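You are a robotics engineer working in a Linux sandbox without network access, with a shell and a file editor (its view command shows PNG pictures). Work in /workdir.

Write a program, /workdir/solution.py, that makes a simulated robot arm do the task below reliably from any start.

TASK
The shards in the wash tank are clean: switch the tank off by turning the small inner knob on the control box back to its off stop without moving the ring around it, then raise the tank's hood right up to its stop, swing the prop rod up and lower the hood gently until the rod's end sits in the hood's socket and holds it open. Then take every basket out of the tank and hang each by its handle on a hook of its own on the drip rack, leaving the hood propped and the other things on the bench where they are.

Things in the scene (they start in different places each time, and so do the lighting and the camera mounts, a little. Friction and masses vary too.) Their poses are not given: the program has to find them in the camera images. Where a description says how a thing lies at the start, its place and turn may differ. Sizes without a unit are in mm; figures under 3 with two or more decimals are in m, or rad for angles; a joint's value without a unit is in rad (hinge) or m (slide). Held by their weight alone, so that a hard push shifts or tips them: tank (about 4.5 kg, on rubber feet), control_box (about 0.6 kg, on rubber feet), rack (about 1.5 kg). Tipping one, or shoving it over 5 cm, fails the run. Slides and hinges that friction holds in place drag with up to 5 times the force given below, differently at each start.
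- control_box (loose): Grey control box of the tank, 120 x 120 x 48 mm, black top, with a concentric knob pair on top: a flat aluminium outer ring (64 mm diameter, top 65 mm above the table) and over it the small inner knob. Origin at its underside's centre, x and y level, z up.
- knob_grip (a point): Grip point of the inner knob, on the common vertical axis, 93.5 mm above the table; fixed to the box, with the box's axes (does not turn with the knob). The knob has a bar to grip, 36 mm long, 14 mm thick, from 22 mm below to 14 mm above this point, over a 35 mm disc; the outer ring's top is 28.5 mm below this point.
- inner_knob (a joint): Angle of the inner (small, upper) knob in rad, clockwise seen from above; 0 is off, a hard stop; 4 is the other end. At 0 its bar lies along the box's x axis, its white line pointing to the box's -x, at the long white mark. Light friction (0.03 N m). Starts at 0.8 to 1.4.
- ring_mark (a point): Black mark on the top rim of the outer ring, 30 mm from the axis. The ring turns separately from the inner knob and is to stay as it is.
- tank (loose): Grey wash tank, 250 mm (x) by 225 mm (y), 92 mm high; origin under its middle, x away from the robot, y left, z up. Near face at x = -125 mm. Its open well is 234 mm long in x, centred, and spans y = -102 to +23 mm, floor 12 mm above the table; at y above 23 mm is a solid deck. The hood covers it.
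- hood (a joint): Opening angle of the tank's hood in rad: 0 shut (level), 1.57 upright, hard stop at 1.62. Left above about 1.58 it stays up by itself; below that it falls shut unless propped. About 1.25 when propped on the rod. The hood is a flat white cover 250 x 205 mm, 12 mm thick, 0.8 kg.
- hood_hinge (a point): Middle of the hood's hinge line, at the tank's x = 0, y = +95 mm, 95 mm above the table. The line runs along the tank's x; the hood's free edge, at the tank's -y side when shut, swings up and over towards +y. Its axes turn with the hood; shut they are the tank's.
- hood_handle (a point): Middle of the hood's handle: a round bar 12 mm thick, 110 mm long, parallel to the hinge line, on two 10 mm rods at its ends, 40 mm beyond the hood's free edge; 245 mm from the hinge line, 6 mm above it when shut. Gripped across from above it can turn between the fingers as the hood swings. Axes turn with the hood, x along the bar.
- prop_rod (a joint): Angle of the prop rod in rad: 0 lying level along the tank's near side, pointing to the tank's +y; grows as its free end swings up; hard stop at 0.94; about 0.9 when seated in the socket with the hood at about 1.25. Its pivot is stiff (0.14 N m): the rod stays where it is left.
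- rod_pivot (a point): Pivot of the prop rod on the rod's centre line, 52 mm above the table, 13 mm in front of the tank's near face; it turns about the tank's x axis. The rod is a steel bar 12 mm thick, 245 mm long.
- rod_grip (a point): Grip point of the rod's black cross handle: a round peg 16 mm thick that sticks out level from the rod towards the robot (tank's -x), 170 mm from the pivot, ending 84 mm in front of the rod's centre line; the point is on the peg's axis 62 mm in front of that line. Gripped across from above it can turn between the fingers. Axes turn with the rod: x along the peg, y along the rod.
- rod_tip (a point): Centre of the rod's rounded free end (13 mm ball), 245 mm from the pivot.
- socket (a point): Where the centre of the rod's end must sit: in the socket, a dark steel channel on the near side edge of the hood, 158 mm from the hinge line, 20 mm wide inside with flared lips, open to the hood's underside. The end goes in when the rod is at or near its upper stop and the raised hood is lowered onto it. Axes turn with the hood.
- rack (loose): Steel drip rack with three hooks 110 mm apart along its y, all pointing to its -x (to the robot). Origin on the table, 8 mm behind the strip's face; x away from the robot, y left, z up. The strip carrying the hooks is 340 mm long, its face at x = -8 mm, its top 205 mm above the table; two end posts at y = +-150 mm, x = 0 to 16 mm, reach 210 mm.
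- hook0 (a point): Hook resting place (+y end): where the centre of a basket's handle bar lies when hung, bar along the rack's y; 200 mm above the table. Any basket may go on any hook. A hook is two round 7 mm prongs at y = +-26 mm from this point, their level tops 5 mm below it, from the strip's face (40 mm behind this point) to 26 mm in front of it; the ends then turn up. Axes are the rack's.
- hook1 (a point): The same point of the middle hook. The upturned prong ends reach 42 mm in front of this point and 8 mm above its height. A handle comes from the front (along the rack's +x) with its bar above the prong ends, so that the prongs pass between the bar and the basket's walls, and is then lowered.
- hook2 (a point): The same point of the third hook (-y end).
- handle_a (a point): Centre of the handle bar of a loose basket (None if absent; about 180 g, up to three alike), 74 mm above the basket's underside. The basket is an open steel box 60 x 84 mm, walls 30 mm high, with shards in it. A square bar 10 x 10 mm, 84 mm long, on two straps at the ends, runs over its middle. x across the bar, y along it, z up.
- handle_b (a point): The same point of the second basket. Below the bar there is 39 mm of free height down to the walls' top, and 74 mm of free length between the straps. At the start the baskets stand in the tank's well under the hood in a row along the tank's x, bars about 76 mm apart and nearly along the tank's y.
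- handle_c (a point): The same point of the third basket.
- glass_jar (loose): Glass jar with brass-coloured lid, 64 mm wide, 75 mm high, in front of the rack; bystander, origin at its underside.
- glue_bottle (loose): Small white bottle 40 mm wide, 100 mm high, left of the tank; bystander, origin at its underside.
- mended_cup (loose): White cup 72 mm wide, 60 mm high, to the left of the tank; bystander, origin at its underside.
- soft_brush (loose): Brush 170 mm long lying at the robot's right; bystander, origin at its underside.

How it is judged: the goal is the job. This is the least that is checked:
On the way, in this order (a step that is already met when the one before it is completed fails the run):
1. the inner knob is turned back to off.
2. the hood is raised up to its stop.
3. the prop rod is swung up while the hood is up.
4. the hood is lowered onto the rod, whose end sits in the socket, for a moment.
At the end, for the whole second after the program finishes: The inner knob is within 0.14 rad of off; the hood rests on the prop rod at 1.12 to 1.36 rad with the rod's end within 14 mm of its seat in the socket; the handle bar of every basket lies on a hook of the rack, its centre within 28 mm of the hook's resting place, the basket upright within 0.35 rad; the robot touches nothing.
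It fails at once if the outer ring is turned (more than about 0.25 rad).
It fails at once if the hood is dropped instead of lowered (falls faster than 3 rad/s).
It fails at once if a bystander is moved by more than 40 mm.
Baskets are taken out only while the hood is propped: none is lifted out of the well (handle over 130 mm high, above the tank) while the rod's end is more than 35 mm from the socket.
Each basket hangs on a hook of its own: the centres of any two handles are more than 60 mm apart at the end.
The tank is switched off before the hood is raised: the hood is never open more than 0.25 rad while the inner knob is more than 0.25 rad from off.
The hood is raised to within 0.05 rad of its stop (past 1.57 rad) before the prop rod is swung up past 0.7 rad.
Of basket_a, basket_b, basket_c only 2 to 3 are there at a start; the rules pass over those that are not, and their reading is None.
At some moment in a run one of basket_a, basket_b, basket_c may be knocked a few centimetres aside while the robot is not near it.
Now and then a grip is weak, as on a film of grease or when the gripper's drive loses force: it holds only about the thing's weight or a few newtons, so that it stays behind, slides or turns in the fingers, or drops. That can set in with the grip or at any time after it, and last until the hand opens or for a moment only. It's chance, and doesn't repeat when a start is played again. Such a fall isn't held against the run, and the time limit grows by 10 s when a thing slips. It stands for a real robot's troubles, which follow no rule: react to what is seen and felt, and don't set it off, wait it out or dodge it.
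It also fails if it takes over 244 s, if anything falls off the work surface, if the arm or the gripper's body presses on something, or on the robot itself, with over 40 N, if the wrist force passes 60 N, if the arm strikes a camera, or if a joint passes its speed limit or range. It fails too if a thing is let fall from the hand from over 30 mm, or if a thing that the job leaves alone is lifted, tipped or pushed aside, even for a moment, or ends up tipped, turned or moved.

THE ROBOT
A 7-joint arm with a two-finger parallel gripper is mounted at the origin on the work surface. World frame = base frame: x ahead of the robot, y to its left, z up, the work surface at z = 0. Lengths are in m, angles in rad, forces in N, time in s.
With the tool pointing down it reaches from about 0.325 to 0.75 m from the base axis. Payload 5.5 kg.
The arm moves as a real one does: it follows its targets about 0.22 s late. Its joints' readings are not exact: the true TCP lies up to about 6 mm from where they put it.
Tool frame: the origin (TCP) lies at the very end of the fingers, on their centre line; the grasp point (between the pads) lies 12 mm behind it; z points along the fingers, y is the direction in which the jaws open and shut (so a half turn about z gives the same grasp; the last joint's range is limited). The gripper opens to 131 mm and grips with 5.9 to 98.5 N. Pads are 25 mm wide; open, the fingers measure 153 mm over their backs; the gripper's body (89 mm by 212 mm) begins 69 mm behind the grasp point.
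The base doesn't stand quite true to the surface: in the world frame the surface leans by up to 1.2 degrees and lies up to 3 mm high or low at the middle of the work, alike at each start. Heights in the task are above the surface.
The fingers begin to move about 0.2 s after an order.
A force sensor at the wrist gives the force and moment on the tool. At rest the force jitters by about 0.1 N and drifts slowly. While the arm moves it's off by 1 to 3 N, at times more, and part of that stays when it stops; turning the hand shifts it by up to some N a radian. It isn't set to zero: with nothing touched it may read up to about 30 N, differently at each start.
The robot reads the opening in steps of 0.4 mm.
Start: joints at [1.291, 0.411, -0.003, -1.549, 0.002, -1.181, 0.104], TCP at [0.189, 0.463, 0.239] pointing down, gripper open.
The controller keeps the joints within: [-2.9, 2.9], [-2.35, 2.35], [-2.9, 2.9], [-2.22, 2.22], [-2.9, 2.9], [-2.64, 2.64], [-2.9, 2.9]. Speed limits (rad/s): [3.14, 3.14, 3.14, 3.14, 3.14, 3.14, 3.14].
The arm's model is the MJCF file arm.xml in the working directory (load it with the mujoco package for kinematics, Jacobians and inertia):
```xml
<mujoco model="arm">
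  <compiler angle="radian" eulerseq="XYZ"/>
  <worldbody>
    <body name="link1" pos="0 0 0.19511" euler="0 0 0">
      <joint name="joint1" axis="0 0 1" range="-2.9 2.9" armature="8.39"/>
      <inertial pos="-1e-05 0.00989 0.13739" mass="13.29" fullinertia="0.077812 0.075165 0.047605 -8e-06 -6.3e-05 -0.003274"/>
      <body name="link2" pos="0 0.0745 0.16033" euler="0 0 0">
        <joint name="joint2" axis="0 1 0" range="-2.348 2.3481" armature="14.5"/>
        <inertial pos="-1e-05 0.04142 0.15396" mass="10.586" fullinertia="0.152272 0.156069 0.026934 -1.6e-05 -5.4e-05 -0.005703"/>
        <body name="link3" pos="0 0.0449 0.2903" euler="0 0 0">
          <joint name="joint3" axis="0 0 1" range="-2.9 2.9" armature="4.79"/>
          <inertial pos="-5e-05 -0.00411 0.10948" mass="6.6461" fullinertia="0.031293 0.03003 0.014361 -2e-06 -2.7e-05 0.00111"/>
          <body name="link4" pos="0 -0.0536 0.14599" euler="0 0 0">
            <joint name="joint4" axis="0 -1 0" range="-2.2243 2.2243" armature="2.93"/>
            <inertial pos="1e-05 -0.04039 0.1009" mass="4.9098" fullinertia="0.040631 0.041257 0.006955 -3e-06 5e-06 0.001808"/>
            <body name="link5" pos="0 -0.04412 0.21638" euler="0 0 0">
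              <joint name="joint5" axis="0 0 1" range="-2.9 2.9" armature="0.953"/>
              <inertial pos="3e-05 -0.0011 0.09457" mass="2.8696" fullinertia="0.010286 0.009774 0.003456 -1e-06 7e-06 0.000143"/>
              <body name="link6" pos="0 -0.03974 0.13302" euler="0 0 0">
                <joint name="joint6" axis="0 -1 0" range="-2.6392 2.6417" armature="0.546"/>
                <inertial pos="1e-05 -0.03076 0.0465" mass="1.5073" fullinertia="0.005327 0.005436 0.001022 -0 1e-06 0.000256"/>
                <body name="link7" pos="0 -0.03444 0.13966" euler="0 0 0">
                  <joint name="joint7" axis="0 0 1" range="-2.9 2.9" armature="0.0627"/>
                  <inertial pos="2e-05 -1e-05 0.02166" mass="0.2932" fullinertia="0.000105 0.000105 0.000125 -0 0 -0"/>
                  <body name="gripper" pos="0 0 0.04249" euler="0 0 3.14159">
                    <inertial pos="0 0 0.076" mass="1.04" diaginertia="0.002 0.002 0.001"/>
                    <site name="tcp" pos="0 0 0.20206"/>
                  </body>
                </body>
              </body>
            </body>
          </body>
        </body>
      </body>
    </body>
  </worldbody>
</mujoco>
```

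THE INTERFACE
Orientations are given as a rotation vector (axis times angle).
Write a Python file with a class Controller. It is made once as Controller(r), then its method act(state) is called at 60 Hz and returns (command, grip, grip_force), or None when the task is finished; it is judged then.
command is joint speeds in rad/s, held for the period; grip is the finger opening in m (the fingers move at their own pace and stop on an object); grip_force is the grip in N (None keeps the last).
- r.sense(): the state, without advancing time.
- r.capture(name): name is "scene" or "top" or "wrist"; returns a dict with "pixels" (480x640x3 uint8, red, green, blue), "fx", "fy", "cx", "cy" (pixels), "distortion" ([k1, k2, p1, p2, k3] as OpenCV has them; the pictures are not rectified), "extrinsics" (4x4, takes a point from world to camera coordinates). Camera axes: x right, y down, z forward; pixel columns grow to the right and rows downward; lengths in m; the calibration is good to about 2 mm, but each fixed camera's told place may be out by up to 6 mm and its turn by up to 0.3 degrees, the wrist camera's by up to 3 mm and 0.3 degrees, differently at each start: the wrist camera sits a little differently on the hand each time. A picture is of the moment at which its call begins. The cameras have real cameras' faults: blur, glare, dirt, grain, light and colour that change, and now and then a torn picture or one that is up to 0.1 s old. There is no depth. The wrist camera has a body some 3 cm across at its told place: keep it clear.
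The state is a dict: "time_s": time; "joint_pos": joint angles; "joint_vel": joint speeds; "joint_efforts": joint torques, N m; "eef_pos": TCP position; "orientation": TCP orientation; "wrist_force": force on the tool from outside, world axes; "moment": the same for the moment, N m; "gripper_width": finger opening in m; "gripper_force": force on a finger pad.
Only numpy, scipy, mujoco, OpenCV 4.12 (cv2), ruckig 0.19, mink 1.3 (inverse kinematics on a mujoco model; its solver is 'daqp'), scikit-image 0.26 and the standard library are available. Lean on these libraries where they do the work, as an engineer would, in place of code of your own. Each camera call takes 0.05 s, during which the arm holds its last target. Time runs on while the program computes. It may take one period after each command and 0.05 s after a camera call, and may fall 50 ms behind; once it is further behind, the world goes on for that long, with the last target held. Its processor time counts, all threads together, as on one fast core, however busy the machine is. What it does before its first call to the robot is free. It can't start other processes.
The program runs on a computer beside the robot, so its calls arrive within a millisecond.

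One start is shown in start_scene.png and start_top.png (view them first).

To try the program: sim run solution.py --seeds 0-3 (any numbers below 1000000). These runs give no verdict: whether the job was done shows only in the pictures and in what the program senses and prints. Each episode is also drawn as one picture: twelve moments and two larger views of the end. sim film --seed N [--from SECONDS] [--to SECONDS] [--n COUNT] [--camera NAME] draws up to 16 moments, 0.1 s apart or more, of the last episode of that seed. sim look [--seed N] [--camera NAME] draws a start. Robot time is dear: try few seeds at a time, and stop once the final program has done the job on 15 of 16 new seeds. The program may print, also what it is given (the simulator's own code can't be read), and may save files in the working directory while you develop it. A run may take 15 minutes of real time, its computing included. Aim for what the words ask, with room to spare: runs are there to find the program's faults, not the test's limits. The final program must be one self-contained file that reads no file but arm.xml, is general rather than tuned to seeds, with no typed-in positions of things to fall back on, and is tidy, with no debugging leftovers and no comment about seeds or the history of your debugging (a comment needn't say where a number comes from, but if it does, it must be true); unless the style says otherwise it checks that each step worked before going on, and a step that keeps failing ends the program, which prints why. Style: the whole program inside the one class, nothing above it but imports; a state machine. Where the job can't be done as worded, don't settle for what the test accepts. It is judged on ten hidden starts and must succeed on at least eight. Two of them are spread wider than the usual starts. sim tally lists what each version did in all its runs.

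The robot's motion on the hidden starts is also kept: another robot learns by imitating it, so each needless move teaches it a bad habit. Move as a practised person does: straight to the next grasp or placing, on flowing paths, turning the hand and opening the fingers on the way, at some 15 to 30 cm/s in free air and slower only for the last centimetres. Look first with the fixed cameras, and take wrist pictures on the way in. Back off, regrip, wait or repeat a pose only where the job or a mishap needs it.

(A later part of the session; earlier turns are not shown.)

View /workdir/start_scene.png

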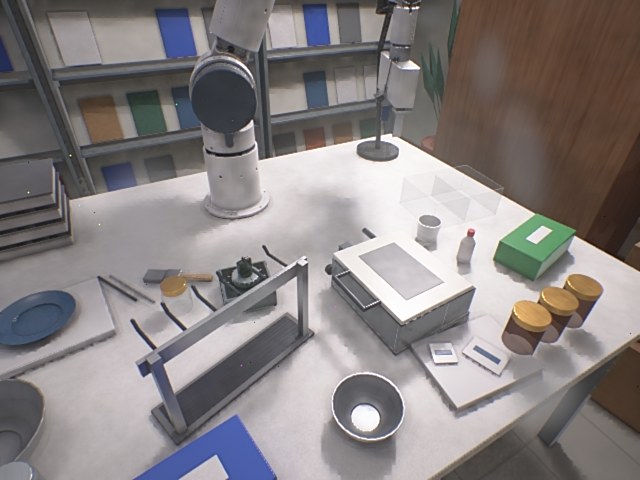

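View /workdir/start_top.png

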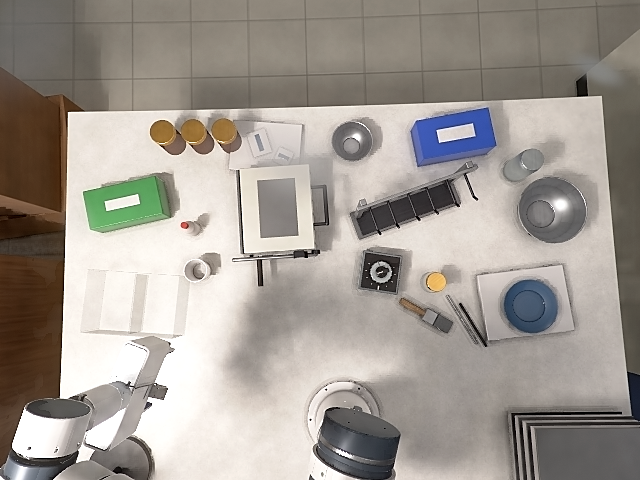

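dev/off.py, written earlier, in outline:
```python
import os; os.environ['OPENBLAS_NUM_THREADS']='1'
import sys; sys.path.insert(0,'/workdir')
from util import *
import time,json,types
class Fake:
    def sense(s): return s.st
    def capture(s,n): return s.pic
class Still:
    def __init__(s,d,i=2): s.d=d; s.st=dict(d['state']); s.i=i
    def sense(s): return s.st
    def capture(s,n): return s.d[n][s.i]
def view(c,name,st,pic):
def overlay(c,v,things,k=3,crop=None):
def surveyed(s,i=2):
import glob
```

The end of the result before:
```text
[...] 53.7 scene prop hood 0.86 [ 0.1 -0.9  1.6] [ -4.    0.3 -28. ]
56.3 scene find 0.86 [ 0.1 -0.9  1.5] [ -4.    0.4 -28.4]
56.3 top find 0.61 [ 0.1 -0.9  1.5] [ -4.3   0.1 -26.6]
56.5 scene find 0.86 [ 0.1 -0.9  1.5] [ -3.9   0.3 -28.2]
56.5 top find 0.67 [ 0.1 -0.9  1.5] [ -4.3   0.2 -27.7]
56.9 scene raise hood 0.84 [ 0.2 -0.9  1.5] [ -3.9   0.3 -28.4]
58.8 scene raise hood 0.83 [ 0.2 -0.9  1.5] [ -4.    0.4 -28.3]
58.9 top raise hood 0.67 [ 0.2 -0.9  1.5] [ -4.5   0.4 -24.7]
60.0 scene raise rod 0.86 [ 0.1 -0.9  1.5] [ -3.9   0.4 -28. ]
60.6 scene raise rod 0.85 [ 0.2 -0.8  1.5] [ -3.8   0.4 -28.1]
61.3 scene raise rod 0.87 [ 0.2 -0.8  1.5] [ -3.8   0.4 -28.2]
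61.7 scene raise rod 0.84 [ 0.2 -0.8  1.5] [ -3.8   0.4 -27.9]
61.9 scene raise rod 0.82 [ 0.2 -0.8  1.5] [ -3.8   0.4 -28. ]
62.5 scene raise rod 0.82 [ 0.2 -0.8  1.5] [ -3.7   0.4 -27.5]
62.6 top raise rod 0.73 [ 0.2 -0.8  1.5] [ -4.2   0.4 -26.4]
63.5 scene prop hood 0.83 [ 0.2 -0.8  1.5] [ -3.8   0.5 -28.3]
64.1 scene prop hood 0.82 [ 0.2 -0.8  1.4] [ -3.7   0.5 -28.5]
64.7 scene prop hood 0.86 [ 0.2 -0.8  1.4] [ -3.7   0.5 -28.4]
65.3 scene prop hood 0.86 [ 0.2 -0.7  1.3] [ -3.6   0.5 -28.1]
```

```bash
cd /workdir/dev && cat > t31.py <<'E'
from off import *
s,t0,t1,part=eval(sys.argv[1])
A,P=readrun(s); c=Controller(Fake()); x=[p for p in P if p[2]['time_s']<t0+.1][-1][4]; c.steady=x; c.frame='tank'; c.loaded=False; c.state=A[0][1]
B=[a for a in A if t0<a[1]['time_s']<t1]
print('tank',x[c.joints('tank')],'rod',x[c.joints('rod')],'hood',x[c.joints('hood')])
for a in B[::4]:
    b=a[1]; p=c.pose_at(b['joint_pos']); R=c.placement('tank')[:3,:3]; f=(b['wrist_force']-B[0][1]['wrist_force'])@R
    q=c.pose_at(a[3])
    def pol(p):
        g=p[:3]+(.009 if part=='rod' else .008)*c.backwards(p)[:3]-c.model.body(part).pos; return np.hypot(*g[1:]),np.arctan2(g[2],g[1] if part=='rod' else -g[1]),g
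    r,an,g=pol(p); u=g*(0,1,1)/r; t=np.array([0,-u[2],u[1]])*(1 if part=='rod' else -1)
    print('%.2f r %.1f ang %.3f x %.1f | tgt r %.1f ang %.3f | Fx %.1f Fr %.1f Ft %.1f | %.1f %.1f'%(b['time_s'],r*1e3,an,g[0]*1e3,pol(q)[0]*1e3,pol(q)[1],f[0],f@u,f@t,1e3*b['gripper_width'],b['gripper_force']))
E
python t31.py "104,20.8,22.5,'rod'";python t31.py "104,23.95,25.8,'rod'"; ls runs
```

```text
tank [0.5774 0.2625 0.3006] rod [0.] hood [-1.6233]
20.82 r 168.8 ang 0.012 x -64.1 | tgt r 170.0 ang 0.000 | Fx 0.0 Fr 0.0 Ft 0.0 | 46.0 0.0
20.93 r 169.3 ang 0.004 x -64.0 | tgt r 170.0 ang 0.000 | Fx -0.3 Fr -0.9 Ft 0.7 | 43.3 0.0
21.00 r 169.4 ang 0.002 x -63.9 | tgt r 170.0 ang 0.000 | Fx -0.1 Fr -0.8 Ft 0.8 | 31.4 0.0
21.07 r 169.8 ang 0.002 x -64.0 | tgt r 170.0 ang 0.000 | Fx 1.8 Fr 6.1 Ft 1.9 | 16.9 8.9
21.13 r 170.3 ang 0.002 x -64.0 | tgt r 170.0 ang 0.005 | Fx -0.1 Fr 3.3 Ft 0.4 | 14.9 12.0
21.20 r 170.3 ang 0.001 x -64.0 | tgt r 170.0 ang 0.015 | Fx -0.4 Fr 2.0 Ft 2.1 | 14.9 12.0
21.27 r 170.3 ang 0.001 x -64.0 | tgt r 170.0 ang 0.029 | Fx -0.1 Fr 3.6 Ft 1.7 | 14.9 12.0
21.33 r 170.3 ang 0.001 x -64.0 | tgt r 170.0 ang 0.056 | Fx -0.2 Fr 3.1 Ft 1.0 | 14.9 12.0
21.40 r 170.3 ang 0.002 x -64.1 | tgt r 170.0 ang 0.092 | Fx 2.4 Fr 3.3 Ft -2.6 | 14.9 12.0
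21.47 r 170.2 ang 0.012 x -64.2 | tgt r 170.0 ang 0.138 | Fx 5.2 Fr 4.9 Ft -5.1 | 14.9 12.0
21.53 r 170.1 ang 0.037 x -64.2 | tgt r 170.0 ang 0.193 | Fx 5.6 Fr 5.8 Ft -3.4 | 14.9 12.0
21.60 r 170.0 ang 0.070 x -64.3 | tgt r 170.0 ang 0.256 | Fx 6.9 Fr 4.9 Ft -3.8 | 14.9 12.0
21.67 r 169.8 ang 0.111 x -64.4 | tgt r 170.0 ang 0.323 | Fx 8.0 Fr 2.3 Ft -4.2 | 14.9 12.0
21.73 r 169.8 ang 0.160 x -64.5 | tgt r 170.0 ang 0.389 | Fx 11.2 Fr -0.8 Ft -4.3 | 14.9 12.0
21.80 r 169.7 ang 0.218 x -64.6 | tgt r 170.0 ang 0.456 | Fx 11.2 Fr -1.6 Ft -2.8 | 14.9 12.0
21.87 r 169.7 ang 0.280 x -64.6 | tgt r 169.9 ang 0.523 | Fx 11.4 Fr -1.5 Ft -3.2 | 14.9 12.0
21.93 r 169.6 ang 0.343 x -64.6 | tgt r 169.9 ang 0.589 | Fx 10.8 Fr -0.0 Ft -3.0 | 14.9 12.2
22.00 r 169.7 ang 0.408 x -64.7 | tgt r 169.9 ang 0.649 | Fx 9.7 Fr 0.7 Ft -4.0 | 14.9 12.3
22.07 r 169.6 ang 0.469 x -68.7 | tgt r 169.9 ang 0.701 | Fx -1.4 Fr 2.8 Ft -3.1 | 18.4 1.7
22.23 r 171.7 ang 0.607 x -69.0 | tgt r 169.9 ang 0.701 | Fx -3.8 Fr 16.4 Ft -1.1 | 15.7 12.0
22.30 r 171.8 ang 0.636 x -68.9 | tgt r 169.9 ang 0.701 | Fx -1.6 Fr 10.9 Ft -3.3 | 16.5 5.0
22.37 r 168.7 ang 0.661 x -68.6 | tgt r 169.9 ang 0.701 | Fx 0.1 Fr -0.5 Ft 2.5 | 26.8 0.0
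22.49 r 168.9 ang 0.678 x -67.6 | tgt r 170.5 ang 0.709 | Fx -0.1 Fr 0.0 Ft 1.1 | 40.6 0.0
tank [0.5774 0.2625 0.3009] rod [0.4453] hood [-1.624]
23.96 r 170.2 ang 0.475 x -63.5 | tgt r 170.0 ang 0.448 | Fx 0.0 Fr 0.0 Ft 0.0 | 46.0 0.0
24.02 r 169.6 ang 0.463 x -63.9 | tgt r 170.0 ang 0.448 | Fx 0.5 Fr -0.6 Ft -0.4 | 46.0 0.0
24.14 r 169.4 ang 0.454 x -63.8 | tgt r 170.0 ang 0.448 | Fx 0.3 Fr -0.4 Ft -0.3 | 43.3 0.0
24.21 r 169.2 ang 0.453 x -63.7 | tgt r 170.0 ang 0.448 | Fx 2.4 Fr -10.0 Ft -4.4 | 31.4 7.6
24.27 r 167.2 ang 0.454 x -64.1 | tgt r 170.0 ang 0.449 | Fx 3.1 Fr -14.5 Ft -3.7 | 16.9 5.1
24.34 r 168.7 ang 0.449 x -64.3 | tgt r 170.0 ang 0.456 | Fx 3.3 Fr -8.7 Ft -5.5 | 14.9 12.0
24.41 r 168.6 ang 0.449 x -64.3 | tgt r 169.9 ang 0.470 | Fx 1.5 Fr -4.4 Ft -2.8 | 14.9 12.0
24.48 r 168.6 ang 0.450 x -64.3 | tgt r 169.9 ang 0.495 | Fx 1.3 Fr -4.5 Ft -3.7 | 14.9 12.0
24.54 r 168.6 ang 0.450 x -64.4 | tgt r 169.9 ang 0.529 | Fx 4.3 Fr -5.8 Ft -4.7 | 14.9 12.0
24.61 r 168.5 ang 0.455 x -64.6 | tgt r 169.8 ang 0.572 | Fx 10.1 Fr -8.4 Ft -6.5 | 14.9 12.0
24.68 r 168.1 ang 0.474 x -64.8 | tgt r 169.7 ang 0.623 | Fx 12.7 Fr -10.8 Ft -5.9 | 14.9 12.0
24.74 r 168.4 ang 0.502 x -65.5 | tgt r 169.6 ang 0.677 | Fx 10.5 Fr -9.8 Ft -7.2 | 14.9 12.0
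24.81 r 168.1 ang 0.540 x -66.1 | tgt r 169.4 ang 0.722 | Fx 9.6 Fr -11.4 Ft -6.4 | 14.9 12.0
24.88 r 167.5 ang 0.586 x -66.5 | tgt r 169.1 ang 0.758 | Fx 7.3 Fr -12.2 Ft -5.8 | 14.9 12.0
24.94 r 167.1 ang 0.632 x -66.9 | tgt r 168.9 ang 0.787 | Fx 6.4 Fr -11.1 Ft -6.7 | 14.9 12.0
25.01 r 166.7 ang 0.675 x -67.2 | tgt r 168.6 ang 0.811 | Fx 5.8 Fr -11.8 Ft -4.9 | 14.9 12.0
25.07 r 166.4 ang 0.713 x -67.4 | tgt r 168.3 ang 0.830 | Fx 5.6 Fr -12.8 Ft -5.6 | 14.9 12.0
25.14 r 166.1 ang 0.744 x -67.6 | tgt r 168.0 ang 0.845 | Fx 4.9 Fr -13.4 Ft -6.2 | 14.9 12.0
25.21 r 165.8 ang 0.771 x -67.7 | tgt r 167.7 ang 0.857 | Fx 4.5 Fr -13.8 Ft -6.4 | 14.9 12.0
25.27 r 165.5 ang 0.792 x -67.8 | tgt r 167.3 ang 0.866 | Fx 3.8 Fr -13.5 Ft -5.9 | 14.9 12.0
25.34 r 165.3 ang 0.808 x -67.8 | tgt r 167.0 ang 0.873 | Fx 5.7 Fr -14.2 Ft -13.4 | 14.9 12.0
25.41 r 165.8 ang 0.814 x -67.4 | tgt r 165.8 ang 0.814 | Fx 7.9 Fr -13.3 Ft -19.4 | 14.9 12.0
25.57 r 165.0 ang 0.826 x -67.8 | tgt r 165.8 ang 0.814 | Fx 5.6 Fr -16.6 Ft -15.5 | 14.9 11.9
25.64 r 165.2 ang 0.828 x -68.0 | tgt r 165.8 ang 0.814 | Fx -3.5 Fr -1.0 Ft -0.5 | 16.1 0.1
25.71 r 166.2 ang 0.829 x -66.9 | tgt r 165.8 ang 0.814 | Fx 1.1 Fr 0.4 Ft 0.2 | 26.0 0.0
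0
1
100
101
102
103
104
12
15
18
2
20
209
22
234
246
3
8
drop12
drop3
drop8
old0
old1
old2
old3
```

```bash
cd /workdir/dev && cat > t32.py <<'E'
from off import *
th=sys.argv[2]
for s in eval(sys.argv[1]):
  A,P=readrun(s); c=Controller(Fake()); c.state=A[0][1]; print('seed',s)
  for p,q in zip(P[6:],P[7:]):
    if (p[1],q[1])!=('scene','top') or p[4].shape!=c.x.shape: continue
    c.x=p[4].copy(); c.cov=p[5].astype(float); c.views=[view(c,k[1],k[2],k[3]) for k in (p,q)]
    j=c.joints(th); e=c.x[j].copy(); x,cov=c.x.copy(),c.cov.copy()
    a=[c.look(v,[th]).get(th,0) for v in c.views]
    c.x,c.cov=x,cov; c.cov[j,j]+=np.square((.005,.005,.03))
    b=[c.look(v,[th]).get(th,0) for v in c.views]
    print('  %.1f %-10s'%(p[2]['time_s'],p[6]),np.round(a,2),np.round(b,2),((c.x[j]-e)*1e3).round(1))
E
python t32.py "[104,100,101,102,103,209,246]" tank
```

```bash
cd /workdir/dev && python t32.py "[100,101,102,103,209,246]" rack; cat > t33.py <<'E'
from off import *
for s in eval(sys.argv[1]):
  A,P=readrun(s); c=Controller(Fake()); c.frame='tank'; c.loaded=False; c.state=A[0][1]
  for step,part in (('raise hood','hood'),('raise rod','rod'),('prop hood','hood')):
    c.steady=[p for p in P if p[6]==step][0][4]
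    B=[a for a in A if a[4]==step]; i=next(k for k,a in enumerate(B) if a[2] and a[2][1]==0); B=B[i:]
    B=[a for a in B if a[2] and a[2][1]==0]; F0=np.mean([a[1]['wrist_force'] for a in B[6:9]],0); o=[]
    for k in range(12,len(B)):
        p=c.pose_at(B[k][1]['joint_pos']); R=c.placement('tank')[:3,:3]; f=(np.mean([a[1]['wrist_force'] for a in B[k-2:k+1]],0)-F0)@R
        g=p[:3]-c.model.body(part).pos; u=g*(0,1,1); u/=np.linalg.norm(u); t=np.array([0,-u[2],u[1]])*(-1 if step=='raise hood' else 1)
        o.append((f[0],f@u,-f@t,np.linalg.norm(f)))
    o=np.array(o); print(s,step,'Fx',o[:,0].min().round(),o[:,0].max().round(),'Fr',o[:,1].min().round(),o[:,1].max().round(),'resist (before last .3s)',o[:-18,2].max().round(1),'all',o[:,2].max().round(1),'norm',o[:,3].max().round())
E
python t33.py "[100,101,102,103,209,246,3,12,15,20]"
```

```text
seed 104
  11.8 raise hood [0.55 0.71] [0.79 1.  ] [ 2.1  0.7 -5.2]
  12.8 raise hood [0.5  0.62] [0.67 0.62] [ 1.9  0.5 -2.1]
  17.8 raise hood [0.74 0.37] [0.76 0.4 ] [ 0.2 -1.  -1.2]
  22.1 raise rod  [0.78 0.75] [0.83 0.75] [ 0.2 -0.7 -0.4]
  25.4 raise rod  [0.44 0.45] [0.83 0.73] [ -4.2   2.1 -31.9]
  32.3 find       [0.53 0.38] [0.86 0.65] [ -4.8   1.5 -30.4]
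  32.8 find       [0.52 0.43] [0.87 0.67] [ -4.7   1.5 -30.6]
  35.4 raise hood [0.52 0.37] [0.88 0.67] [ -4.8   1.6 -29.6]
  39.0 raise rod  [0.48 0.39] [0.81 0.68] [ -4.6   1.4 -29.5]
  44.3 find       [0.54 0.36] [0.85 0.64] [ -4.5   1.4 -30.1]
  44.7 find       [0.54 0.42] [0.87 0.68] [ -4.5   1.4 -30.3]
  47.1 raise hood [0.56 0.37] [0.88 0.65] [ -4.6   1.5 -29.4]
  51.0 raise rod  [0.51 0.42] [0.82 0.68] [ -4.4   1.3 -29.4]
  56.3 find       [0.54 0.39] [0.86 0.64] [ -4.3   1.3 -29.9]
  56.5 find       [0.54 0.42] [0.86 0.67] [ -4.2   1.4 -30.2]
  58.8 raise hood [0.56 0.36] [0.83 0.66] [ -4.4   1.5 -29.4]
  62.5 raise rod  [0.52 0.43] [0.82 0.71] [ -4.2   1.3 -28.9]
  67.8 find       [0.54 0.35] [0.85 0.64] [ -4.1   1.3 -29.8]
  68.0 find       [0.53 0.4 ] [0.84 0.67] [ -4.1   1.4 -30.4]
seed 100
  13.0 raise hood [0.88 0.49] [0.88 0.47] [ 0.2 -0.4  0.9]
  18.7 raise rod  [0.81 0.86] [0.81 0.87] [ 0.2 -0.4  3.1]
  24.3 find       [0.84 0.78] [0.83 0.76] [ 0.1 -0.4  2.2]
  31.8 find       [0.77 0.76] [0.76 0.74] [ 0.  -0.2  2.1]
  39.3 find       [0.71 0.74] [0.71 0.73] [ 0.2 -0.2  1.8]
seed 101
  12.9 raise hood [0.42 0.38] [0.82 0.57] [-1.9 -1.4 -9.3]
  18.7 raise rod  [0.71 0.72] [0.79 0.81] [-1.4 -1.1 -8.6]
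  24.0 find       [0.72 0.57] [0.8  0.67] [-1.2 -1.2 -8.1]
  31.4 find       [0.7  0.62] [0.77 0.69] [-1.  -0.9 -8.9]
  39.0 find       [0.67 0.69] [0.77 0.78] [-0.9 -0.8 -7.3]
  47.3 find       [0.71 0.81] [0.77 0.88] [-0.7 -0.8 -6.8]
seed 102
  12.5 raise hood [0.7  0.43] [0.72 0.41] [ 0.7 -0.8 -0.4]
  18.5 raise rod  [0.78 0.81] [0.78 0.81] [-0.3 -0.1 -2.5]
  23.9 find       [0.78 0.64] [0.76 0.64] [-0.3 -0.1 -3.3]
  32.7 find       [0.78 0.67] [0.78 0.68] [-0.2  0.2 -3.1]
  42.7 find       [0.79 0.65] [0.78 0.65] [-0.2  0.2 -2.7]
seed 103
  13.7 raise hood [0.53 0.54] [0.56 0.61] [ 0.7 -0.3 -6.3]
  19.7 raise rod  [0.72 0.77] [0.73 0.77] [ 0.   0.1 -3.2]
  25.1 find       [0.78 0.61] [0.79 0.64] [ 0.1 -0.  -4.2]
  32.9 find       [0.71 0.67] [0.7 0.7] [-0.1  0.1 -2.6]
  40.5 find       [0.74 0.7 ] [0.76 0.73] [-0.1  0.1 -2.8]
  48.4 find       [0.71 0.63] [0.71 0.64] [-0.1  0.  -3. ]
seed 209
  13.8 raise hood [0.72 0.52] [0.74 0.53] [-0.1 -0.8 -4.3]
  19.8 raise rod  [0.83 0.84] [0.83 0.85] [-0.5  0.1 -6.8]
  25.3 find       [0.82 0.66] [0.82 0.66] [-0.1 -0.2 -3.7]
  30.0 find       [0.73 0.78] [0.74 0.78] [-0.2  0.2 -4.1]
  36.5 find       [0.83 0.7 ] [0.84 0.72] [-0.2  0.  -3.1]
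  45.1 find       [0.82 0.68] [0.82 0.71] [-0.1  0.1 -3.2]
seed 246
  13.3 raise hood [0.77 0.48] [0.77 0.55] [-0.2 -0.5 -5.6]
  19.3 raise rod  [0.75 0.78] [0.76 0.8 ] [ -1.1   0.9 -10.8]
  24.8 find       [0.8  0.66] [0.82 0.74] [-0.7  0.4 -9.3]
  32.5 find       [0.77 0.68] [0.8  0.74] [-0.5  0.3 -8.8]
  40.4 find       [0.75 0.75] [0.76 0.75] [-0.4  0.2 -7.9]
```

```text
seed 100
  13.0 raise hood [0.77 0.87] [0.77 0.87] [0.  0.  0.1]
  18.7 raise rod  [0.78 0.88] [0.78 0.88] [-0.   0.1  0.4]
  24.3 find       [0.75 0.88] [0.75 0.88] [-0.   0.1 -0.2]
  31.8 find       [0.72 0.88] [0.72 0.88] [-0.2  0.1 -0.1]
  39.3 find       [0.74 0.85] [0.73 0.85] [-0.1  0.1 -0.7]
seed 101
  12.9 raise hood [0.77 0.87] [0.77 0.88] [-0.1  0.   0.2]
  18.7 raise rod  [0.77 0.88] [0.77 0.88] [-0.   0.1  0.2]
  24.0 find       [0.76 0.87] [0.76 0.89] [0.1 0.1 0.2]
  31.4 find       [0.74 0.85] [0.74 0.85] [0.3 0.2 1.6]
  39.0 find       [0.74 0.79] [0.74 0.78] [ 0.3  0.3 -1.1]
  47.3 find       [0.73 0.77] [0.74 0.76] [ 0.3  0.4 -0.7]
seed 102
  12.5 raise hood [0.76 0.94] [0.74 0.94] [-0.2  0.   0.5]
  18.5 raise rod  [0.74 0.94] [0.75 0.94] [-0.2 -0.   0.5]
  23.9 find       [0.77 0.94] [0.77 0.94] [-0.2 -0.   0.4]
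  32.7 find       [0.72 0.81] [0.72 0.78] [0.3 0.  0.1]
  42.7 find       [0.71 0.84] [0.71 0.84] [0.4 0.1 0.6]
seed 103
  13.7 raise hood [0.65 0.83] [0.66 0.83] [-0.  -0.   0.5]
  19.7 raise rod  [0.73 0.81] [0.73 0.81] [-0.1  0.1  0.6]
  25.1 find       [0.66 0.83] [0.67 0.83] [-0.   0.   0.5]
  32.9 find       [0.73 0.86] [0.73 0.84] [-0.1  0.1 -0.6]
  40.5 find       [0.72 0.82] [0.71 0.82] [-0.1  0.1 -0.3]
  48.4 find       [0.68 0.82] [0.68 0.82] [-0.1  0.1 -0.4]
seed 209
  13.8 raise hood [0.76 0.85] [0.76 0.84] [0.  0.  0.1]
  19.8 raise rod  [0.76 0.83] [0.76 0.84] [0.1 0.1 0. ]
  25.3 find       [0.75 0.86] [0.75 0.86] [0.1 0.1 0.1]
  30.0 find       [0.75 0.87] [0.75 0.85] [ 0.2  0.1 -0.1]
  36.5 find       [0.73 0.86] [0.73 0.84] [ 0.1  0.  -0.5]
  45.1 find       [0.71 0.85] [0.71 0.85] [ 0.1  0.  -0.3]
seed 246
  13.3 raise hood [0.74 0.82] [0.75 0.82] [ 0.  -0.  -0.8]
  19.3 raise rod  [0.75 0.81] [0.75 0.82] [0.  0.1 0.2]
  24.8 find       [0.72 0.79] [0.72 0.79] [0.  0.1 0.1]
  32.5 find       [0.76 0.81] [0.76 0.81] [-0.1  0.1  0.4]
  40.4 find       [0.74 0.78] [0.73 0.78] [0.1 0.1 0.8]
100 raise hood Fx -9.0 9.0 Fr -5.0 15.0 resist (before last .3s) 7.3 all 7.3 norm 16.0
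100 raise rod Fx -5.0 6.0 Fr -5.0 7.0 resist (before last .3s) 4.1 all 4.1 norm 8.0
100 prop hood Fx -2.0 4.0 Fr -3.0 3.0 resist (before last .3s) 2.1 all 4.8 norm 5.0
101 raise hood Fx -6.0 15.0 Fr -8.0 27.0 resist (before last .3s) 5.6 all 5.6 norm 27.0
101 raise rod Fx -1.0 11.0 Fr -0.0 6.0 resist (before last .3s) 5.8 all 5.8 norm 12.0
101 prop hood Fx -8.0 6.0 Fr -15.0 19.0 resist (before last .3s) 2.8 all 3.1 norm 20.0
102 raise hood Fx 0.0 13.0 Fr -3.0 22.0 resist (before last .3s) 6.5 all 6.5 norm 22.0
102 raise rod Fx -1.0 11.0 Fr -11.0 1.0 resist (before last .3s) 5.2 all 5.2 norm 15.0
102 prop hood Fx -4.0 7.0 Fr -14.0 19.0 resist (before last .3s) 3.8 all 4.4 norm 19.0
103 raise hood Fx -6.0 8.0 Fr -10.0 21.0 resist (before last .3s) 5.7 all 5.7 norm 22.0
103 raise rod Fx -2.0 7.0 Fr -12.0 4.0 resist (before last .3s) 7.6 all 7.6 norm 14.0
103 prop hood Fx -4.0 6.0 Fr -11.0 18.0 resist (before last .3s) 2.8 all 3.1 norm 18.0
209 raise hood Fx -1.0 10.0 Fr -0.0 21.0 resist (before last .3s) 5.0 all 5.0 norm 22.0
209 raise rod Fx -8.0 0.0 Fr -12.0 4.0 resist (before last .3s) 5.5 all 5.5 norm 13.0
209 prop hood Fx -5.0 7.0 Fr -17.0 17.0 resist (before last .3s) 14.0 all 14.0 norm 18.0
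246 raise hood Fx -5.0 10.0 Fr -8.0 17.0 resist (before last .3s) 5.9 all 5.9 norm 18.0
246 raise rod Fx -6.0 8.0 Fr -13.0 4.0 resist (before last .3s) 6.1 all 6.1 norm 14.0
246 prop hood Fx -7.0 7.0 Fr -7.0 2.0 resist (before last .3s) 15.3 all 15.3 norm 16.0
3 raise hood Fx -1.0 12.0 Fr 0.0 20.0 resist (before last .3s) 5.1 all 5.1 norm 21.0
3 raise rod Fx -2.0 10.0 Fr -5.0 5.0 resist (before last .3s) 5.6 all 5.6 norm 12.0
3 prop hood Fx -4.0 7.0 Fr -13.0 20.0 resist (before last .3s) 2.5 all 3.8 norm 20.0
12 raise hood Fx -1.0 12.0 Fr -4.0 19.0 resist (before last .3s) 5.9 all 5.9 norm 19.0
12 raise rod Fx -1.0 8.0 Fr -6.0 5.0 resist (before last .3s) 6.7 all 6.7 norm 12.0
12 prop hood Fx -4.0 3.0 Fr -3.0 1.0 resist (before last .3s) 3.0 all 4.7 norm 7.0
15 raise hood Fx -1.0 12.0 Fr -0.0 20.0 resist (before last .3s) 5.5 all 5.5 norm 21.0
15 raise rod Fx -1.0 8.0 Fr -11.0 5.0 resist (before last .3s) 3.1 all 3.1 norm 13.0
15 prop hood Fx -5.0 3.0 Fr -2.0 3.0 resist (before last .3s) 2.4 all 5.2 norm 7.0
20 raise hood Fx -3.0 10.0 Fr -5.0 20.0 resist (before last .3s) 7.0 all 7.0 norm 21.0
20 raise rod Fx -1.0 11.0 Fr -9.0 5.0 resist (before last .3s) 5.0 all 5.0 norm 14.0
20 prop hood Fx -2.0 8.0 Fr -14.0 17.0 resist (before last .3s) 2.3 all 3.5 norm 18.0
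```

```bash
cd /workdir/dev && python - <<'E'
from off import *
A,P=readrun(102,False)
for st in ('raise hood','prop hood'):
    B=[a[1]['time_s'] for a in A if a[4]==st and a[2] and a[2][1]==0]; print(st,B[0],B[-1])
E
python t31.py "102,9.1,12.5,'hood'" | awk 'NR%2==1'; python t31.py "102,21.3,23.8,'hood'"
```

```text
tank [0.5827 0.2663 0.2426] rod [0.] hood [0.]
9.18 r 247.4 ang 0.028 x 0.2 | tgt r 245.1 ang 0.024 | Fx 0.9 Fr 17.7 Ft -0.3 | 11.1 13.5
9.32 r 247.5 ang 0.027 x 0.2 | tgt r 245.0 ang 0.042 | Fx 0.4 Fr 4.0 Ft -0.1 | 11.1 10.0
9.45 r 247.5 ang 0.027 x 0.3 | tgt r 245.1 ang 0.065 | Fx 0.9 Fr 3.8 Ft 0.0 | 11.1 10.0
9.58 r 247.5 ang 0.029 x -0.0 | tgt r 245.0 ang 0.122 | Fx 11.3 Fr 5.9 Ft -5.7 | 11.1 10.0
9.72 r 247.4 ang 0.064 x -0.1 | tgt r 245.0 ang 0.204 | Fx 11.8 Fr 6.5 Ft -4.7 | 11.1 10.2
9.85 r 247.5 ang 0.127 x -0.2 | tgt r 245.1 ang 0.309 | Fx 10.0 Fr 8.0 Ft -4.0 | 11.5 10.2
9.98 r 247.5 ang 0.214 x -0.2 | tgt r 245.2 ang 0.418 | Fx 9.7 Fr 10.3 Ft -4.3 | 11.5 10.1
10.12 r 247.7 ang 0.316 x -0.2 | tgt r 245.6 ang 0.529 | Fx 8.7 Fr 12.0 Ft -5.0 | 11.5 10.0
10.25 r 247.9 ang 0.423 x -0.2 | tgt r 246.0 ang 0.640 | Fx 6.8 Fr 15.1 Ft -4.2 | 11.9 10.0
10.38 r 248.2 ang 0.532 x -0.1 | tgt r 246.9 ang 0.751 | Fx 5.7 Fr 16.0 Ft -5.6 | 11.9 10.0
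10.52 r 248.6 ang 0.641 x -0.1 | tgt r 248.0 ang 0.862 | Fx 4.1 Fr 19.7 Ft -3.1 | 11.9 10.0
10.65 r 249.2 ang 0.751 x -0.2 | tgt r 249.6 ang 0.973 | Fx 2.1 Fr 20.8 Ft -4.0 | 11.9 10.0
10.78 r 249.8 ang 0.862 x -0.2 | tgt r 251.6 ang 1.084 | Fx 2.5 Fr 20.2 Ft -4.7 | 11.9 10.0
10.92 r 250.5 ang 0.975 x -0.2 | tgt r 253.9 ang 1.193 | Fx 1.2 Fr 21.9 Ft -4.2 | 11.9 10.0
11.05 r 251.6 ang 1.101 x -0.4 | tgt r 254.6 ang 1.298 | Fx 2.9 Fr 6.4 Ft -0.4 | 11.5 10.0
11.18 r 252.4 ang 1.217 x -0.5 | tgt r 254.9 ang 1.401 | Fx 4.5 Fr 1.2 Ft -0.9 | 11.5 10.0
11.32 r 253.1 ang 1.321 x -0.5 | tgt r 255.0 ang 1.484 | Fx 3.8 Fr 4.4 Ft -1.0 | 11.5 10.0
11.45 r 253.2 ang 1.418 x -0.6 | tgt r 255.0 ang 1.541 | Fx 3.6 Fr 3.0 Ft -0.2 | 11.5 10.0
11.58 r 253.3 ang 1.492 x -0.7 | tgt r 255.0 ang 1.580 | Fx 5.4 Fr 1.4 Ft -0.2 | 11.5 10.0
11.72 r 253.6 ang 1.543 x -0.7 | tgt r 255.0 ang 1.608 | Fx 4.5 Fr -0.8 Ft -1.2 | 11.5 10.0
11.85 r 253.8 ang 1.579 x -0.7 | tgt r 255.0 ang 1.624 | Fx 4.4 Fr -1.9 Ft -0.0 | 11.5 10.0
11.98 r 253.9 ang 1.602 x -0.7 | tgt r 255.0 ang 1.640 | Fx 5.1 Fr -2.3 Ft -0.5 | 11.5 10.0
12.12 r 253.9 ang 1.620 x -0.7 | tgt r 255.0 ang 1.648 | Fx 4.3 Fr -1.0 Ft -0.9 | 11.5 10.0
12.25 r 254.0 ang 1.634 x -0.7 | tgt r 254.9 ang 1.653 | Fx 4.8 Fr -1.8 Ft -0.6 | 11.5 10.0
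12.38 r 254.0 ang 1.638 x -0.7 | tgt r 254.9 ang 1.657 | Fx 4.5 Fr -1.9 Ft -2.9 | 11.5 10.0
tank [0.5822 0.2659 0.2424] rod [0.9116] hood [-1.6246]
21.37 r 246.3 ang 1.648 x -0.2 | tgt r 245.1 ang 1.649 | Fx 0.0 Fr 0.0 Ft 0.0 | 39.1 0.0
21.43 r 245.7 ang 1.648 x -0.0 | tgt r 245.1 ang 1.649 | Fx -0.0 Fr 0.1 Ft 0.3 | 28.7 0.0
21.50 r 245.4 ang 1.648 x 0.0 | tgt r 245.1 ang 1.649 | Fx 1.0 Fr -2.2 Ft 1.1 | 14.6 5.4
21.57 r 245.3 ang 1.642 x 0.1 | tgt r 245.1 ang 1.647 | Fx -2.4 Fr 2.7 Ft -2.0 | 11.5 9.9
21.63 r 245.2 ang 1.643 x 0.0 | tgt r 245.1 ang 1.641 | Fx -0.1 Fr 2.3 Ft -6.5 | 11.5 9.9
21.70 r 245.2 ang 1.642 x 0.1 | tgt r 245.1 ang 1.632 | Fx -2.1 Fr 3.6 Ft -3.4 | 11.5 9.9
21.77 r 245.2 ang 1.643 x 0.1 | tgt r 245.3 ang 1.615 | Fx -2.0 Fr 7.0 Ft -5.1 | 11.5 9.9
21.83 r 245.1 ang 1.642 x 0.2 | tgt r 245.8 ang 1.592 | Fx -3.4 Fr 13.5 Ft -2.5 | 11.5 9.8
21.90 r 244.6 ang 1.642 x 0.3 | tgt r 246.8 ang 1.568 | Fx -3.7 Fr 18.6 Ft 0.2 | 11.5 9.6
21.97 r 243.3 ang 1.634 x 0.4 | tgt r 247.8 ang 1.543 | Fx -0.9 Fr 16.7 Ft 2.9 | 11.1 9.7
22.03 r 243.2 ang 1.612 x 0.4 | tgt r 248.6 ang 1.519 | Fx -0.9 Fr 9.4 Ft 2.0 | 11.1 9.8
22.10 r 243.2 ang 1.588 x 0.3 | tgt r 249.1 ang 1.495 | Fx -0.4 Fr 7.9 Ft 1.8 | 11.1 9.9
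22.17 r 243.1 ang 1.564 x 0.3 | tgt r 249.3 ang 1.471 | Fx 0.9 Fr 2.8 Ft 1.4 | 11.1 10.0
22.23 r 243.3 ang 1.539 x 0.2 | tgt r 249.3 ang 1.447 | Fx 3.8 Fr -1.4 Ft 1.9 | 11.1 10.3
22.30 r 243.6 ang 1.513 x 0.0 | tgt r 249.2 ang 1.423 | Fx 5.8 Fr -7.9 Ft 0.6 | 11.1 10.4
22.37 r 243.9 ang 1.485 x -0.0 | tgt r 248.7 ang 1.399 | Fx 6.5 Fr -13.7 Ft -0.3 | 11.1 10.5
22.43 r 244.1 ang 1.460 x -0.1 | tgt r 247.9 ang 1.375 | Fx 6.3 Fr -12.5 Ft 0.1 | 11.1 10.4
22.50 r 244.2 ang 1.436 x -0.0 | tgt r 247.3 ang 1.354 | Fx 5.3 Fr -9.3 Ft 0.2 | 11.1 10.4
22.57 r 244.3 ang 1.411 x 0.0 | tgt r 246.9 ang 1.337 | Fx 5.8 Fr -7.1 Ft 0.6 | 11.1 10.3
22.63 r 244.4 ang 1.387 x 0.0 | tgt r 246.6 ang 1.323 | Fx 3.8 Fr -4.3 Ft 1.1 | 11.1 10.2
22.70 r 244.5 ang 1.366 x -0.0 | tgt r 246.5 ang 1.312 | Fx 4.1 Fr -6.0 Ft 0.8 | 11.1 10.1
22.77 r 244.7 ang 1.348 x -0.0 | tgt r 246.2 ang 1.302 | Fx 4.5 Fr -6.1 Ft 0.7 | 11.1 10.0
22.83 r 244.8 ang 1.333 x -0.0 | tgt r 245.9 ang 1.295 | Fx 3.8 Fr -7.4 Ft 0.8 | 11.1 9.9
22.90 r 244.9 ang 1.319 x -0.0 | tgt r 245.6 ang 1.288 | Fx 4.1 Fr -7.2 Ft 0.2 | 11.1 9.9
22.97 r 244.9 ang 1.308 x -0.1 | tgt r 245.3 ang 1.282 | Fx 4.2 Fr -5.8 Ft 0.7 | 11.1 9.8
23.03 r 244.9 ang 1.299 x -0.0 | tgt r 245.1 ang 1.277 | Fx 3.9 Fr -4.9 Ft 0.5 | 11.1 9.8
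23.10 r 245.0 ang 1.291 x -0.0 | tgt r 244.9 ang 1.271 | Fx 3.8 Fr -5.6 Ft 0.7 | 11.1 9.8
23.17 r 245.0 ang 1.284 x -0.0 | tgt r 244.7 ang 1.266 | Fx 3.5 Fr -5.1 Ft 0.3 | 11.1 9.8
23.23 r 245.1 ang 1.277 x 0.0 | tgt r 244.6 ang 1.261 | Fx 2.9 Fr -4.1 Ft 0.9 | 11.1 9.8
23.30 r 245.1 ang 1.271 x 0.0 | tgt r 244.5 ang 1.256 | Fx 3.1 Fr -3.2 Ft 0.9 | 11.1 9.8
23.37 r 245.1 ang 1.266 x 0.0 | tgt r 244.4 ang 1.251 | Fx 2.5 Fr -2.3 Ft 1.0 | 11.1 9.7
23.43 r 245.0 ang 1.260 x 0.0 | tgt r 244.4 ang 1.246 | Fx 2.1 Fr -1.4 Ft 0.2 | 11.1 9.7
23.50 r 245.0 ang 1.255 x 0.1 | tgt r 244.4 ang 1.241 | Fx 1.4 Fr 0.7 Ft 1.4 | 11.1 9.7
23.57 r 245.0 ang 1.253 x 0.1 | tgt r 244.4 ang 1.236 | Fx 0.4 Fr 1.4 Ft 3.9 | 11.1 9.7
23.63 r 244.9 ang 1.251 x 0.1 | tgt r 245.0 ang 1.253 | Fx -1.0 Fr 3.1 Ft 7.1 | 11.1 9.6
23.70 r 245.0 ang 1.250 x 0.2 | tgt r 245.0 ang 1.253 | Fx -1.1 Fr 2.6 Ft 8.0 | 11.1 9.7
23.77 r 244.9 ang 1.250 x 0.1 | tgt r 245.0 ang 1.253 | Fx -0.8 Fr 3.2 Ft 6.9 | 11.1 9.6
Traceback (most recent call last):
  File "<stdin>", line 1, in <module>
  File "/workdir/dev/off.py", line 4, in <module>
    from util import *
ModuleNotFoundError: No module named 'util'
```

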